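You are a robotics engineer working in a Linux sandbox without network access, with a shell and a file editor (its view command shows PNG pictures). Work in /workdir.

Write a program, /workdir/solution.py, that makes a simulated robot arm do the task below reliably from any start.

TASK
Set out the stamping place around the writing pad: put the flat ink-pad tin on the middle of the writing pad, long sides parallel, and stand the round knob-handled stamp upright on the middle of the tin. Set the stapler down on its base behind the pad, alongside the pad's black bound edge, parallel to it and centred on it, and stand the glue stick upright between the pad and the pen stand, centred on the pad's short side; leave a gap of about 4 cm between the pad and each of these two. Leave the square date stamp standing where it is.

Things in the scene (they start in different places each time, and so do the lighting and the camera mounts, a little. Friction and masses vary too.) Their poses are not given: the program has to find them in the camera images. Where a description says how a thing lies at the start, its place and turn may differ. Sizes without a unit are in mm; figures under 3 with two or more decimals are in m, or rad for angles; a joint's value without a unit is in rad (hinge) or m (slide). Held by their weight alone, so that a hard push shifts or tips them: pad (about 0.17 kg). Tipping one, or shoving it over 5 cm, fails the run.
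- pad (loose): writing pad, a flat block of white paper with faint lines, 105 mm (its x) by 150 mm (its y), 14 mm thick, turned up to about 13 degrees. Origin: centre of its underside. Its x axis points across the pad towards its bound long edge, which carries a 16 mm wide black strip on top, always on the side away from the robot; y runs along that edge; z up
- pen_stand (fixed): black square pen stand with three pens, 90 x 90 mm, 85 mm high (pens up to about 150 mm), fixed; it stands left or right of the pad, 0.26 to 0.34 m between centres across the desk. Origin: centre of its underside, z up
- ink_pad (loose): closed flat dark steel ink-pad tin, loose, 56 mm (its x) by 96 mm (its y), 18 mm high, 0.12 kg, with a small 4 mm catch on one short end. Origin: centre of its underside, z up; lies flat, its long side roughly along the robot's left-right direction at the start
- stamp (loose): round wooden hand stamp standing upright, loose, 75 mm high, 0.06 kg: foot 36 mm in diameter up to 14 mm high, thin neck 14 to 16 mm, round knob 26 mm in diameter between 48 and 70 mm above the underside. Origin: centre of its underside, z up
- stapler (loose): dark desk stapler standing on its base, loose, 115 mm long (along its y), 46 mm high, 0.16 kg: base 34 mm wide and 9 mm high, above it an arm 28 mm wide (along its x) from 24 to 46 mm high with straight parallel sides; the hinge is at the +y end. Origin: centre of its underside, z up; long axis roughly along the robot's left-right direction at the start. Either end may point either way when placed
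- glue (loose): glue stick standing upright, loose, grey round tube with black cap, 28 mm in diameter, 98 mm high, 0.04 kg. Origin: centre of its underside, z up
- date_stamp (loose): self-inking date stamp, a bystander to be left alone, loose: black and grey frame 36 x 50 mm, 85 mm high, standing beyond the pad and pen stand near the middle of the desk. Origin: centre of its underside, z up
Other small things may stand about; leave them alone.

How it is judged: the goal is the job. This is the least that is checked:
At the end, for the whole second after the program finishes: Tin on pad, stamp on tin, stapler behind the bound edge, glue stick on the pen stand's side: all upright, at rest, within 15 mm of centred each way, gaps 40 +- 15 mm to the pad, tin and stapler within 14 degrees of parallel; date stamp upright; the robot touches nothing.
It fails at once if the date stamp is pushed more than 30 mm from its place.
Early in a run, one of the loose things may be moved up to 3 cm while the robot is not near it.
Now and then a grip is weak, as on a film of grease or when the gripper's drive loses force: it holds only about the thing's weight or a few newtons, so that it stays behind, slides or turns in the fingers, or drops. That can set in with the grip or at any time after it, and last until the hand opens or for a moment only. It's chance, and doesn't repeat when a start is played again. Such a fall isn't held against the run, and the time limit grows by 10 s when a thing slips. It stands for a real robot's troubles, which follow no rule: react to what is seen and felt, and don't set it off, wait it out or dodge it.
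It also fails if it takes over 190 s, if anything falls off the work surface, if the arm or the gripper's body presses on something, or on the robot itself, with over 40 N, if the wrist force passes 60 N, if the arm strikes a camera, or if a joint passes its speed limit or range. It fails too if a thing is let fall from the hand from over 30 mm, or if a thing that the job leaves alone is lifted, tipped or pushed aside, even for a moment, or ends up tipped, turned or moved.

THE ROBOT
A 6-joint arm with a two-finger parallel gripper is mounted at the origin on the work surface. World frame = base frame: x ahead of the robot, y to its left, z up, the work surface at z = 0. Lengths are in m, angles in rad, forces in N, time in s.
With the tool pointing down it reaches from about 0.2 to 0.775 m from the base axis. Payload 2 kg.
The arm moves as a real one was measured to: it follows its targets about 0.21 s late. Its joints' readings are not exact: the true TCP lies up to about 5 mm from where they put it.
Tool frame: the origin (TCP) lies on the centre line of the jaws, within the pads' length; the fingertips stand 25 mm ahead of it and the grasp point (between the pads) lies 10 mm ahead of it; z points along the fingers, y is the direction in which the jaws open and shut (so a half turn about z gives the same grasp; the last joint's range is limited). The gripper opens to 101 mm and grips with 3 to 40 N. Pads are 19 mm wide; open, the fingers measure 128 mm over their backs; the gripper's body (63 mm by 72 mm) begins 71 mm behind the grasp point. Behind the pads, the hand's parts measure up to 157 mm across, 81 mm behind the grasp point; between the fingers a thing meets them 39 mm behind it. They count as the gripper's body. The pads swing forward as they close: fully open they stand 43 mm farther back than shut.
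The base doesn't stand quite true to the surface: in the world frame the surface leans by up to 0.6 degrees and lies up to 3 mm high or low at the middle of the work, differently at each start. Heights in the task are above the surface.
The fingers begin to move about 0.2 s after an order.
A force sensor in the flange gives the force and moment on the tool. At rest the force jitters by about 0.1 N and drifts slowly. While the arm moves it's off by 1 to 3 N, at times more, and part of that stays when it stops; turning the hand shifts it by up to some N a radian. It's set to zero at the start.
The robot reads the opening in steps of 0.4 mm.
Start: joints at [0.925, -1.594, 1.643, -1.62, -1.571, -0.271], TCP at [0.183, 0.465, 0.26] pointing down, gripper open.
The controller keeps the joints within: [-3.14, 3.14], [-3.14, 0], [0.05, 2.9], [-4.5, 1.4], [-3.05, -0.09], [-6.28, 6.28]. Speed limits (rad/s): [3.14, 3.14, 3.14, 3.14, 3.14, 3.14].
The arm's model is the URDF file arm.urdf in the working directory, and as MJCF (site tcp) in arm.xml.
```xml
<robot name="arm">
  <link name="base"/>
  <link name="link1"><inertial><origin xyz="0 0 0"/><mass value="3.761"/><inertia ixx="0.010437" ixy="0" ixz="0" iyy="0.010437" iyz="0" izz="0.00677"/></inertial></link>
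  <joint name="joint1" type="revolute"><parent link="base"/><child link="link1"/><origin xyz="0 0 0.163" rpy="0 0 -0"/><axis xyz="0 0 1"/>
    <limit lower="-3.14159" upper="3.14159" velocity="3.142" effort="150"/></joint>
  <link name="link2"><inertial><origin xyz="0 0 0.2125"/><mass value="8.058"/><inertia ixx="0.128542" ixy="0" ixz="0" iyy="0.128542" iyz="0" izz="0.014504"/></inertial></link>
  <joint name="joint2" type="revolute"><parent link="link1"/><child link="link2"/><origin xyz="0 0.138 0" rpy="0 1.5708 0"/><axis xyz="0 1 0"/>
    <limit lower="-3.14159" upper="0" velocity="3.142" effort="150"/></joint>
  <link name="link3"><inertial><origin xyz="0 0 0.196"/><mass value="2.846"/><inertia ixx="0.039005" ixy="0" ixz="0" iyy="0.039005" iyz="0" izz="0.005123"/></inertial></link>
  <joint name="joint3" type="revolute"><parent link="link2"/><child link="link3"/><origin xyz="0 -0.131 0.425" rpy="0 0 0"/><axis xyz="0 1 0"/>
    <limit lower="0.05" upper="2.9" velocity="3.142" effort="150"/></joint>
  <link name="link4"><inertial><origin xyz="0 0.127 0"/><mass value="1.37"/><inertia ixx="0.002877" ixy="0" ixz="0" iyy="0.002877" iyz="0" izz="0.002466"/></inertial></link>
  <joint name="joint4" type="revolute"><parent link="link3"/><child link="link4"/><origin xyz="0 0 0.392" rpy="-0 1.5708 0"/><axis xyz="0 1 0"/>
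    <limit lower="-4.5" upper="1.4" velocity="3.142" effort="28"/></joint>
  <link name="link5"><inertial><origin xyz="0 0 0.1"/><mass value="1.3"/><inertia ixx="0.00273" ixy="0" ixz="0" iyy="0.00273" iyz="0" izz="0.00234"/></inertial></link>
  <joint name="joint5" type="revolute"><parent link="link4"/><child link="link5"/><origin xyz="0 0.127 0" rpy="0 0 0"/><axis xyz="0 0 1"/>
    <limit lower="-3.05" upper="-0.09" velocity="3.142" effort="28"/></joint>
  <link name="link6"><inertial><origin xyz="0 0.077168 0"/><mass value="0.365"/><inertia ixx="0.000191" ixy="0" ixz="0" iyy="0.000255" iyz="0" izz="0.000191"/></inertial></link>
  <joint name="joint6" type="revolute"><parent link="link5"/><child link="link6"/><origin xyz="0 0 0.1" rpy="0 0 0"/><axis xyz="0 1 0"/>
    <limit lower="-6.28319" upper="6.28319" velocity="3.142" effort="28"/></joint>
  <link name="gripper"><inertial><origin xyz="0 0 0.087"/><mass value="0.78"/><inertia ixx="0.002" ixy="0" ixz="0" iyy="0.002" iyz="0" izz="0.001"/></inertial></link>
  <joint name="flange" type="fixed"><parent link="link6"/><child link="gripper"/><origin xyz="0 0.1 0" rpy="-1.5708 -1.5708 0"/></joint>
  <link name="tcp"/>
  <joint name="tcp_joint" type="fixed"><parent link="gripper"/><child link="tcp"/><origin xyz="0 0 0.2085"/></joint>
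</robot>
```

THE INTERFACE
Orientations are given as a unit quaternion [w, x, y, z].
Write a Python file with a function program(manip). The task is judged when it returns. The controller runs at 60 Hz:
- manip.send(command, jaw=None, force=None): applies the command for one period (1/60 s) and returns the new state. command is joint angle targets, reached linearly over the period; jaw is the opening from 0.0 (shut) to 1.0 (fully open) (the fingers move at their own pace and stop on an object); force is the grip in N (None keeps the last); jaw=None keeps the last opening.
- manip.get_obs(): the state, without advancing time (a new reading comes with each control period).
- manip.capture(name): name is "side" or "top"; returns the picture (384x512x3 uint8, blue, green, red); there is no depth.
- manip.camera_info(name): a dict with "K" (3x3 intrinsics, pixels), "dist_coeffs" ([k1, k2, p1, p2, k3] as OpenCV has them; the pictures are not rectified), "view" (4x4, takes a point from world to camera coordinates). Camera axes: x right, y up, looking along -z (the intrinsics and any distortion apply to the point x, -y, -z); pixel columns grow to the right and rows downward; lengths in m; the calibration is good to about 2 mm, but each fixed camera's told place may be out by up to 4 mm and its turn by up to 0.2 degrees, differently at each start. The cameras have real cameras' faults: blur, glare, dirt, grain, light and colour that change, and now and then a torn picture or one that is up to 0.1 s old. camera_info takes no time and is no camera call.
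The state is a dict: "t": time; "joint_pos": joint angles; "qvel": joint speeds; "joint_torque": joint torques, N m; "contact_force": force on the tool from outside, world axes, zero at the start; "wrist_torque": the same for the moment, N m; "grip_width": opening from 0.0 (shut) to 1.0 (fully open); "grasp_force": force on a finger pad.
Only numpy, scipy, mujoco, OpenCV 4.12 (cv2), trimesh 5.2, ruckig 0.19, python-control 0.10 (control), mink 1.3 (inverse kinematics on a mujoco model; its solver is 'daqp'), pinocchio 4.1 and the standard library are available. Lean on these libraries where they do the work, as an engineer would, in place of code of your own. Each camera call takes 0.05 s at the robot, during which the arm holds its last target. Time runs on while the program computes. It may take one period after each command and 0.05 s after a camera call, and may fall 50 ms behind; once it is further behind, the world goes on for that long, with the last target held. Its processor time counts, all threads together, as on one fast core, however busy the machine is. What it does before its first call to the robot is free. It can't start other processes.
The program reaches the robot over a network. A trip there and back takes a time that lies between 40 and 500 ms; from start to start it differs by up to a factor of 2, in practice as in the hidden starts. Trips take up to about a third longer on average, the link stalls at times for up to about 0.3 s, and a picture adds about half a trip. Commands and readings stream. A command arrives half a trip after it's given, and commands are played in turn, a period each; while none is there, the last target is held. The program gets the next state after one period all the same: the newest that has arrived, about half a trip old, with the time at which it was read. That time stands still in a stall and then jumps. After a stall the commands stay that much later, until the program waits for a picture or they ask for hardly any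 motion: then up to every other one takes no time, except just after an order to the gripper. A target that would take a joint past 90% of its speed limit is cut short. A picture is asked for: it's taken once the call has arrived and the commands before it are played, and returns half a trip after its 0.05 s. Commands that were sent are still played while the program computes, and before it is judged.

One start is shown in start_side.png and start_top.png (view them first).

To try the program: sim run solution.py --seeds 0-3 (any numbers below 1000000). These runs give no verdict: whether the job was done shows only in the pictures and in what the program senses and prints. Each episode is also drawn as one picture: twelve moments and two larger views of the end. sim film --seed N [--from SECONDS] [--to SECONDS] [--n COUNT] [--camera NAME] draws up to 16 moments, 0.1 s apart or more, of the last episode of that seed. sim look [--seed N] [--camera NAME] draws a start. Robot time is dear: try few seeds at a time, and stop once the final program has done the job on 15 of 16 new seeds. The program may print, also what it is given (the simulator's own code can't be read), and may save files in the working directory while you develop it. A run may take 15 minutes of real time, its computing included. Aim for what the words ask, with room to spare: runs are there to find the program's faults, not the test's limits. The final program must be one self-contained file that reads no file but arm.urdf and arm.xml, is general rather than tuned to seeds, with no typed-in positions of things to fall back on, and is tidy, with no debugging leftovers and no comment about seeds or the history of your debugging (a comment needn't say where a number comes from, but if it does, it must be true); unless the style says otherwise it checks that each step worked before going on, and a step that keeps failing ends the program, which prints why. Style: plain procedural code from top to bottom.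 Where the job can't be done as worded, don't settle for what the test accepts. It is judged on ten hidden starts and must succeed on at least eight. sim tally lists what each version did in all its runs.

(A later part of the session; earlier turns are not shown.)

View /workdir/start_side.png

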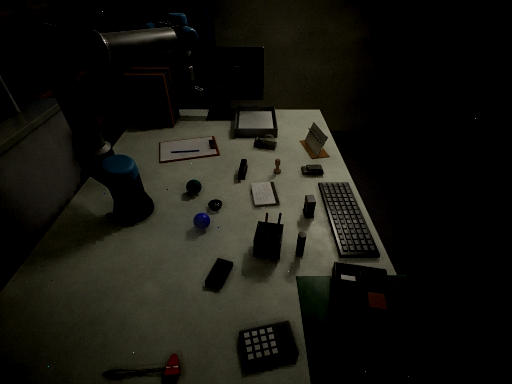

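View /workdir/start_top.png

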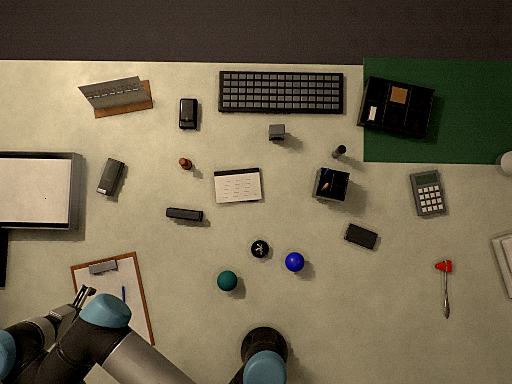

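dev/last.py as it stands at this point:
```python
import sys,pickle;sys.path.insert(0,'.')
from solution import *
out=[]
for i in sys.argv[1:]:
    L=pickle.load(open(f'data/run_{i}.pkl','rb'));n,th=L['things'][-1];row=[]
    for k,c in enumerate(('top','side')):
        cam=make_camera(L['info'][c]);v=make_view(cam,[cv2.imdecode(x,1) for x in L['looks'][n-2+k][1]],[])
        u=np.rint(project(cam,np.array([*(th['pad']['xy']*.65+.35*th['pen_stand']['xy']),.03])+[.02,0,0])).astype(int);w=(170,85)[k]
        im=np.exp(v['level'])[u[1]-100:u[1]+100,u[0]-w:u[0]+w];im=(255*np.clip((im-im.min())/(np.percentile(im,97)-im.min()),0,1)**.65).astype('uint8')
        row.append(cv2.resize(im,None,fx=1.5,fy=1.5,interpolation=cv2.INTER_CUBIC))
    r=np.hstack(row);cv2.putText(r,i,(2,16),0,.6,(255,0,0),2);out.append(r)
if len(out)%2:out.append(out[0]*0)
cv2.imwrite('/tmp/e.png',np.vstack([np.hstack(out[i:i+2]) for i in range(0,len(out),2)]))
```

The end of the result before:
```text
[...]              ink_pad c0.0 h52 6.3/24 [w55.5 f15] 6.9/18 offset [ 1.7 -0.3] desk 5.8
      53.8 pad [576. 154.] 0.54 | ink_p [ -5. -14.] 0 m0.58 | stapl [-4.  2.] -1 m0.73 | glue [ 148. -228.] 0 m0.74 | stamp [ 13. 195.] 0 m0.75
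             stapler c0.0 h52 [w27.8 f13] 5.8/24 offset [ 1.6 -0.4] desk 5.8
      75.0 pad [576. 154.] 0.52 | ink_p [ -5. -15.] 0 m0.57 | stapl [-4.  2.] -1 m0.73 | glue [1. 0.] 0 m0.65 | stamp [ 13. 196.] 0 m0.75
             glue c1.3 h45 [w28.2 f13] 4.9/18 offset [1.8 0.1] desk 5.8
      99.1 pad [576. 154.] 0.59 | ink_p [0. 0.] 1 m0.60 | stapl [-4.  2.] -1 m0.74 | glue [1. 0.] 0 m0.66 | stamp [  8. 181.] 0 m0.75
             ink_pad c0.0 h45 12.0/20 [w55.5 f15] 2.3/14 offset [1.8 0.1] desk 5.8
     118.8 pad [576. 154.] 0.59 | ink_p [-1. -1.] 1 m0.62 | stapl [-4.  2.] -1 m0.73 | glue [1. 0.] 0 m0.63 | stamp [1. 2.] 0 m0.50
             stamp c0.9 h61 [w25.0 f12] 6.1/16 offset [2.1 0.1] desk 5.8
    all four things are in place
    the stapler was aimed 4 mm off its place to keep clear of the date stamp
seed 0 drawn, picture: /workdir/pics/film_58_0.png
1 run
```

```bash
cd /workdir; sim run solution.py --seeds 1000-1007 2>&1 | tee /tmp/f1.txt; cat > dev/ends.py <<'E'
import sys,re,cv2,numpy as np
R=[]
for s,p in re.findall(r'seed (\d+) drawn, picture: (\S+)',open(sys.argv[1]).read()):
    im=cv2.imread(p);a=im[675+120:675+270,170:450];b=im[675+130:675+280,600+250:600+390]
    f=lambda x:cv2.resize((255*np.clip(x/np.percentile(x,98),0,1)**.8).astype('uint8'),None,fx=2,fy=2,interpolation=cv2.INTER_CUBIC)
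    r=np.hstack([f(a),f(b)]);cv2.putText(r,s,(2,18),0,.7,(255,0,0),2);R.append(r)
if len(R)%2:R.append(R[0]*0)
cv2.imwrite('/tmp/e.png',np.vstack([np.hstack(R[i:i+2]) for i in range(0,len(R),2)]))
E
python dev/ends.py /tmp/f1.txt
```

View /tmp/e.png

```text
seed 1000: ran (124.99 s, 5.03 s of it while the program computed)
  peaks (forces smoothed over 0.04 s; joint_speed as a share of its limit): {'wrist_N': 18.5, 'joint_speed': 0.44}
  printed:
    all four things are in place
seed 1001: ran (97.07 s, 5.65 s of it while the program computed)
  peaks (forces smoothed over 0.04 s; joint_speed as a share of its limit): {'wrist_N': 10.23, 'joint_speed': 0.44}
  printed:
    something may have moved; looking again before gripping the ink_pad
    the grip on the glue is weak
    all four things are in place
    the stapler was aimed 13 mm off its place to keep clear of the date stamp
seed 1002: ran (109.89 s, 5.42 s of it while the program computed)
  peaks (forces smoothed over 0.04 s; joint_speed as a share of its limit): {'wrist_N': 14.12, 'joint_speed': 0.44}
  printed:
    something may have moved; looking again before gripping the ink_pad
    all four things are in place
seed 1003: ran (101.85 s, 5.93 s of it while the program computed)
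  peaks (forces smoothed over 0.04 s; joint_speed as a share of its limit): {'wrist_N': 11.51, 'joint_speed': 0.44}
  printed:
    something may have moved; looking again before gripping the ink_pad
    all four things are in place
seed 1004: ran (108.9 s, 6.62 s of it while the program computed)
  peaks (forces smoothed over 0.04 s; joint_speed as a share of its limit): {'wrist_N': 18.0, 'joint_speed': 0.45}
  printed:
    something may have moved; looking again before gripping the ink_pad
    the grip on the glue is weak
    all four things are in place
seed 1005: ran (143.3 s, 5.75 s of it while the program computed)
  peaks (forces smoothed over 0.04 s; joint_speed as a share of its limit): {'wrist_N': 20.42, 'joint_speed': 0.44}
  printed:
    something may have moved; looking again before gripping the ink_pad
    the ink_pad slipped out of the hand
    all four things are in place
seed 1006: ran (111.57 s, 6.04 s of it while the program computed)
  peaks (forces smoothed over 0.04 s; joint_speed as a share of its limit): {'wrist_N': 13.29, 'joint_speed': 0.44}
  printed:
    something may have moved; looking again before gripping the ink_pad
    something may have moved; looking again before gripping the stapler
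    all four things are in place
seed 1007: ran (95.82 s, 5.86 s of it while the program computed)
  peaks (forces smoothed over 0.04 s; joint_speed as a share of its limit): {'wrist_N': 12.67, 'joint_speed': 0.44}
  printed:
    something may have moved; looking again before gripping the ink_pad
    all four things are in place
seed 1000 drawn, picture: /workdir/pics/film_66_1000.png
seed 1001 drawn, picture: /workdir/pics/film_66_1001.png
seed 1002 drawn, picture: /workdir/pics/film_66_1002.png
seed 1003 drawn, picture: /workdir/pics/film_66_1003.png
seed 1004 drawn, picture: /workdir/pics/film_66_1004.png
seed 1005 drawn, picture: /workdir/pics/film_66_1005.png
seed 1006 drawn, picture: /workdir/pics/film_66_1006.png
seed 1007 drawn, picture: /workdir/pics/film_66_1007.png
8 run
```

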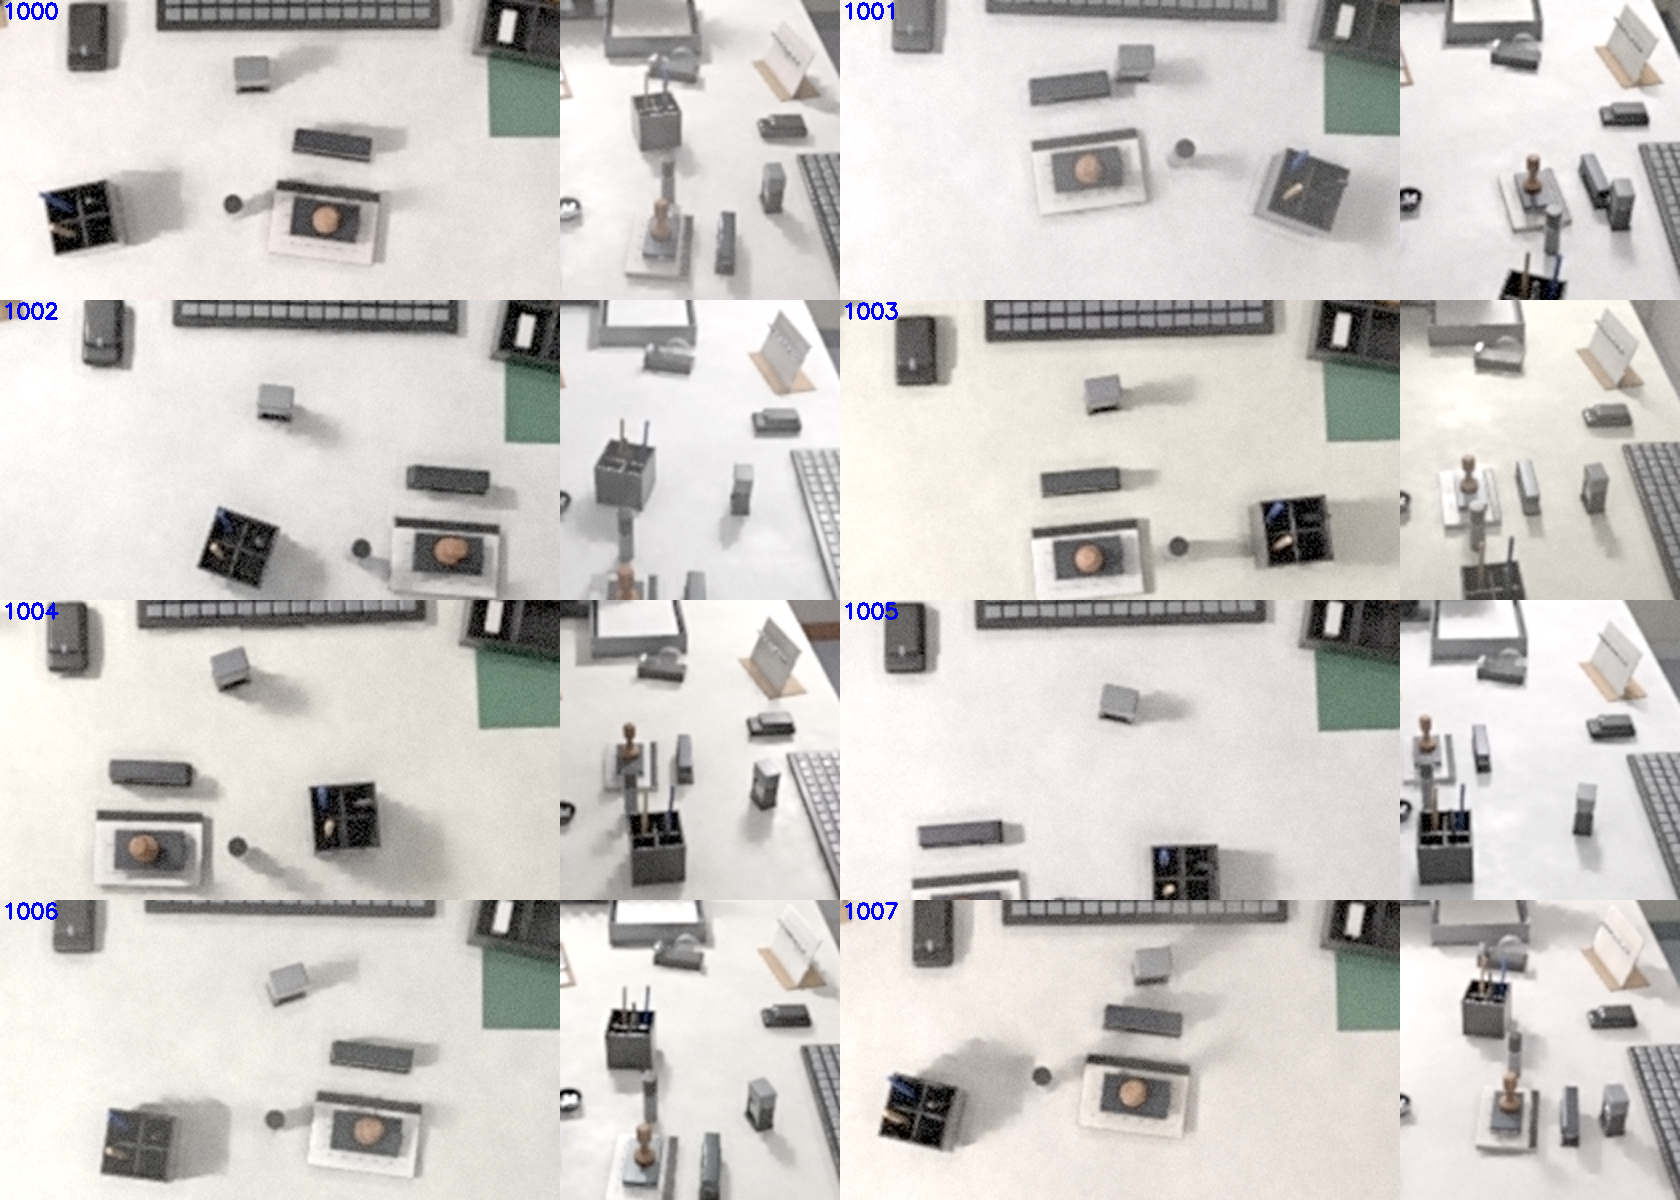

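```bash
cd /workdir; sim run solution.py --seeds 1008-1015 2>&1 | tee /tmp/f2.txt; grep '1005 drawn' /tmp/f1.txt >> /tmp/f2.txt; sed -i 's/675+120:675+270/675+130:675+305/; s/675+130:675+280,600+250:600+390/675+140:675+315,600+240:600+380/' dev/ends.py; python dev/ends.py /tmp/f2.txt; sim tally | tail -8
```

View /tmp/e.png

```text
seed 1008: ran (97.61 s, 5.54 s of it while the program computed)
  peaks (forces smoothed over 0.04 s; joint_speed as a share of its limit): {'wrist_N': 15.49, 'joint_speed': 0.44}
  printed:
    all four things are in place
seed 1009: ran (111.43 s, 5.81 s of it while the program computed)
  peaks (forces smoothed over 0.04 s; joint_speed as a share of its limit): {'wrist_N': 24.11, 'joint_speed': 0.44}
  printed:
    something may have moved; looking again before gripping the ink_pad
    something may have moved; looking again before gripping the glue
    all four things are in place
seed 1010: ran (111.99 s, 6.01 s of it while the program computed)
  peaks (forces smoothed over 0.04 s; joint_speed as a share of its limit): {'wrist_N': 13.67, 'joint_speed': 0.44}
  printed:
    something may have moved; looking again before gripping the ink_pad
    something may have moved; looking again before gripping the stapler
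    all four things are in place
    the stapler was aimed 13 mm off its place to keep clear of the date stamp
seed 1011: ran (106.02 s, 4.88 s of it while the program computed)
  peaks (forces smoothed over 0.04 s; joint_speed as a share of its limit): {'wrist_N': 20.01, 'joint_speed': 0.44}
  printed:
    something may have moved; looking again before gripping the ink_pad
    all four things are in place
seed 1012: ran (112.09 s, 6.55 s of it while the program computed)
  peaks (forces smoothed over 0.04 s; joint_speed as a share of its limit): {'wrist_N': 16.04, 'joint_speed': 0.44}
  printed:
    something may have moved; looking again before gripping the ink_pad
    all four things are in place
seed 1013: ran (120.11 s, 6.12 s of it while the program computed)
  peaks (forces smoothed over 0.04 s; joint_speed as a share of its limit): {'wrist_N': 13.76, 'joint_speed': 0.44}
  printed:
    something may have moved; looking again before gripping the ink_pad
    the stapler slipped out of the hand
    all four things are in place
seed 1014: ran (100.29 s, 5.93 s of it while the program computed)
  peaks (forces smoothed over 0.04 s; joint_speed as a share of its limit): {'wrist_N': 13.12, 'joint_speed': 0.44}
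  printed:
    something may have moved; looking again before gripping the ink_pad
    the grip on the stapler is weak
    all four things are in place
seed 1015: ran (110.01 s, 5.67 s of it while the program computed)
  peaks (forces smoothed over 0.04 s; joint_speed as a share of its limit): {'wrist_N': 14.83, 'joint_speed': 0.45}
  printed:
    something may have moved; looking again before gripping the ink_pad
    all four things are in place
seed 1008 drawn, picture: /workdir/pics/film_74_1008.png
seed 1009 drawn, picture: /workdir/pics/film_74_1009.png
seed 1010 drawn, picture: /workdir/pics/film_74_1010.png
seed 1011 drawn, picture: /workdir/pics/film_74_1011.png
seed 1012 drawn, picture: /workdir/pics/film_74_1012.png
seed 1013 drawn, picture: /workdir/pics/film_74_1013.png
seed 1014 drawn, picture: /workdir/pics/film_74_1014.png
seed 1015 drawn, picture: /workdir/pics/film_74_1015.png
8 run
version 5, dev/spied.py: 2 runs, on seeds 0-1; peak wrist force 21 N, highest fall 0 mm, largest shift of a thing to be left alone 0 mm
version 6, dev/spied.py: 4 runs, on seeds 0-3; peak wrist force 17 N, highest fall 0 mm, largest shift of a thing to be left alone 0 mm
version 7, dev/spied.py: 4 runs, on seeds 1-4; peak wrist force 17 N, highest fall 0 mm, largest shift of a thing to be left alone 0 mm
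version 8, dev/spied.py: 4 runs, on seeds 5-8; peak wrist force 16 N, highest fall 5 mm, largest shift of a thing to be left alone 0 mm
version 9, dev/spied.py: 2 runs, on seeds 9-10; peak wrist force 45 N, highest fall 0 mm, largest shift of a thing to be left alone 0 mm
version 10, dev/spied.py: 4 runs, on seeds 11-14; peak wrist force 40 N, highest fall 18 mm, largest shift of a thing to be left alone 0 mm
version 11, dev/spied.py: 4 runs, on seeds 0,28-30; peak wrist force 18 N, highest fall 0 mm, largest shift of a thing to be left alone 0 mm
version 12, solution.py as it stands: 16 runs, on seeds 1000-1015; peak wrist force 24 N, highest fall 0 mm, largest shift of a thing to be left alone 0 mm
```

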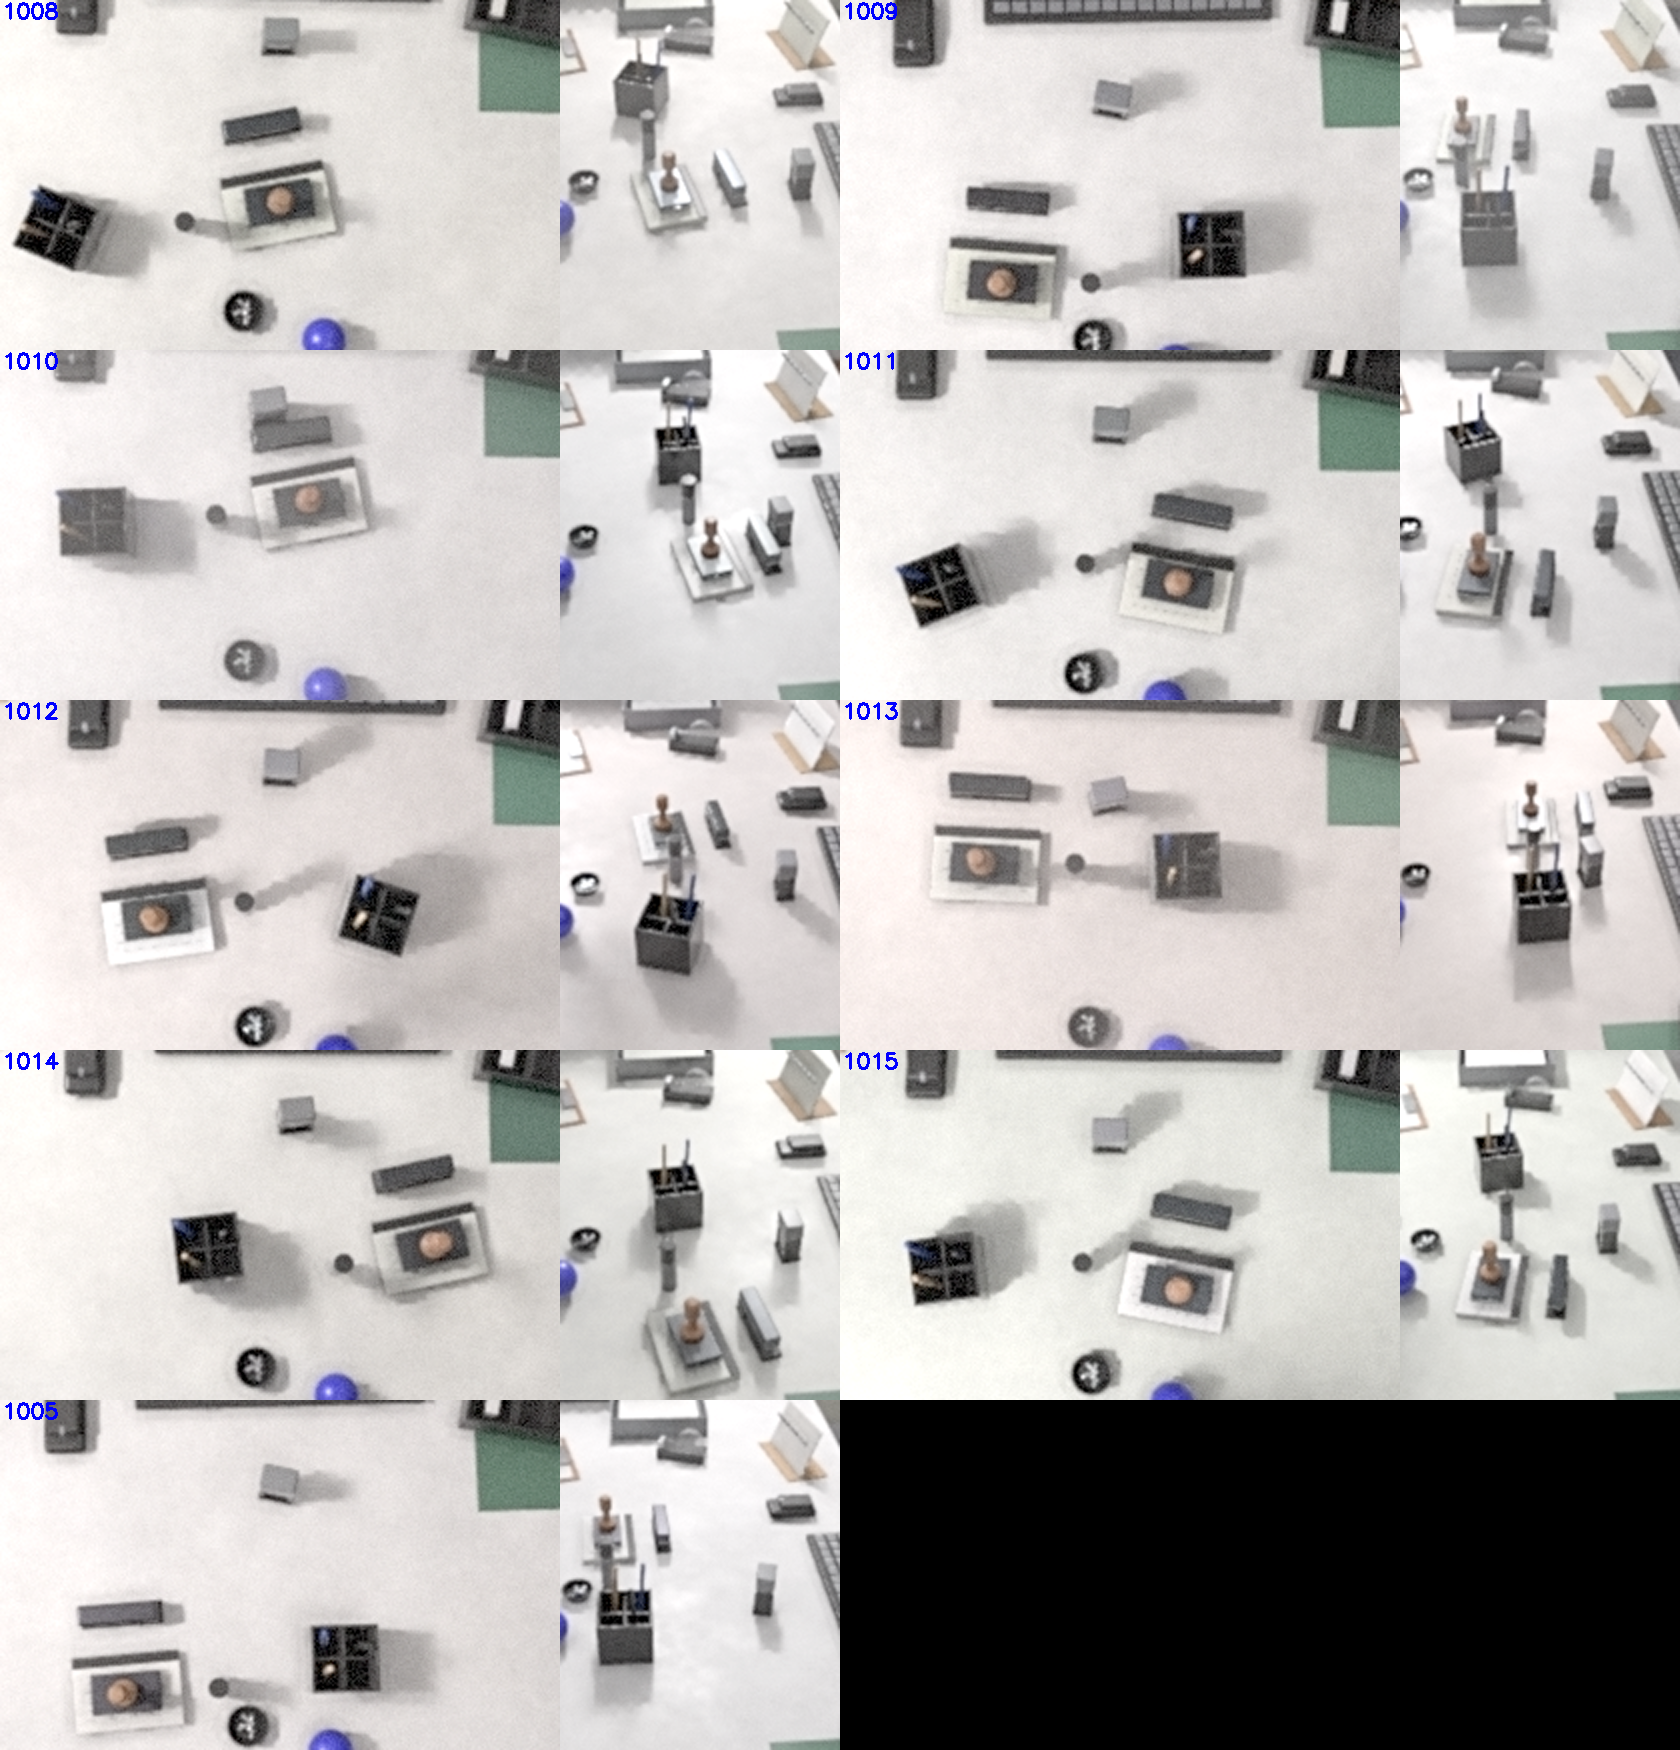

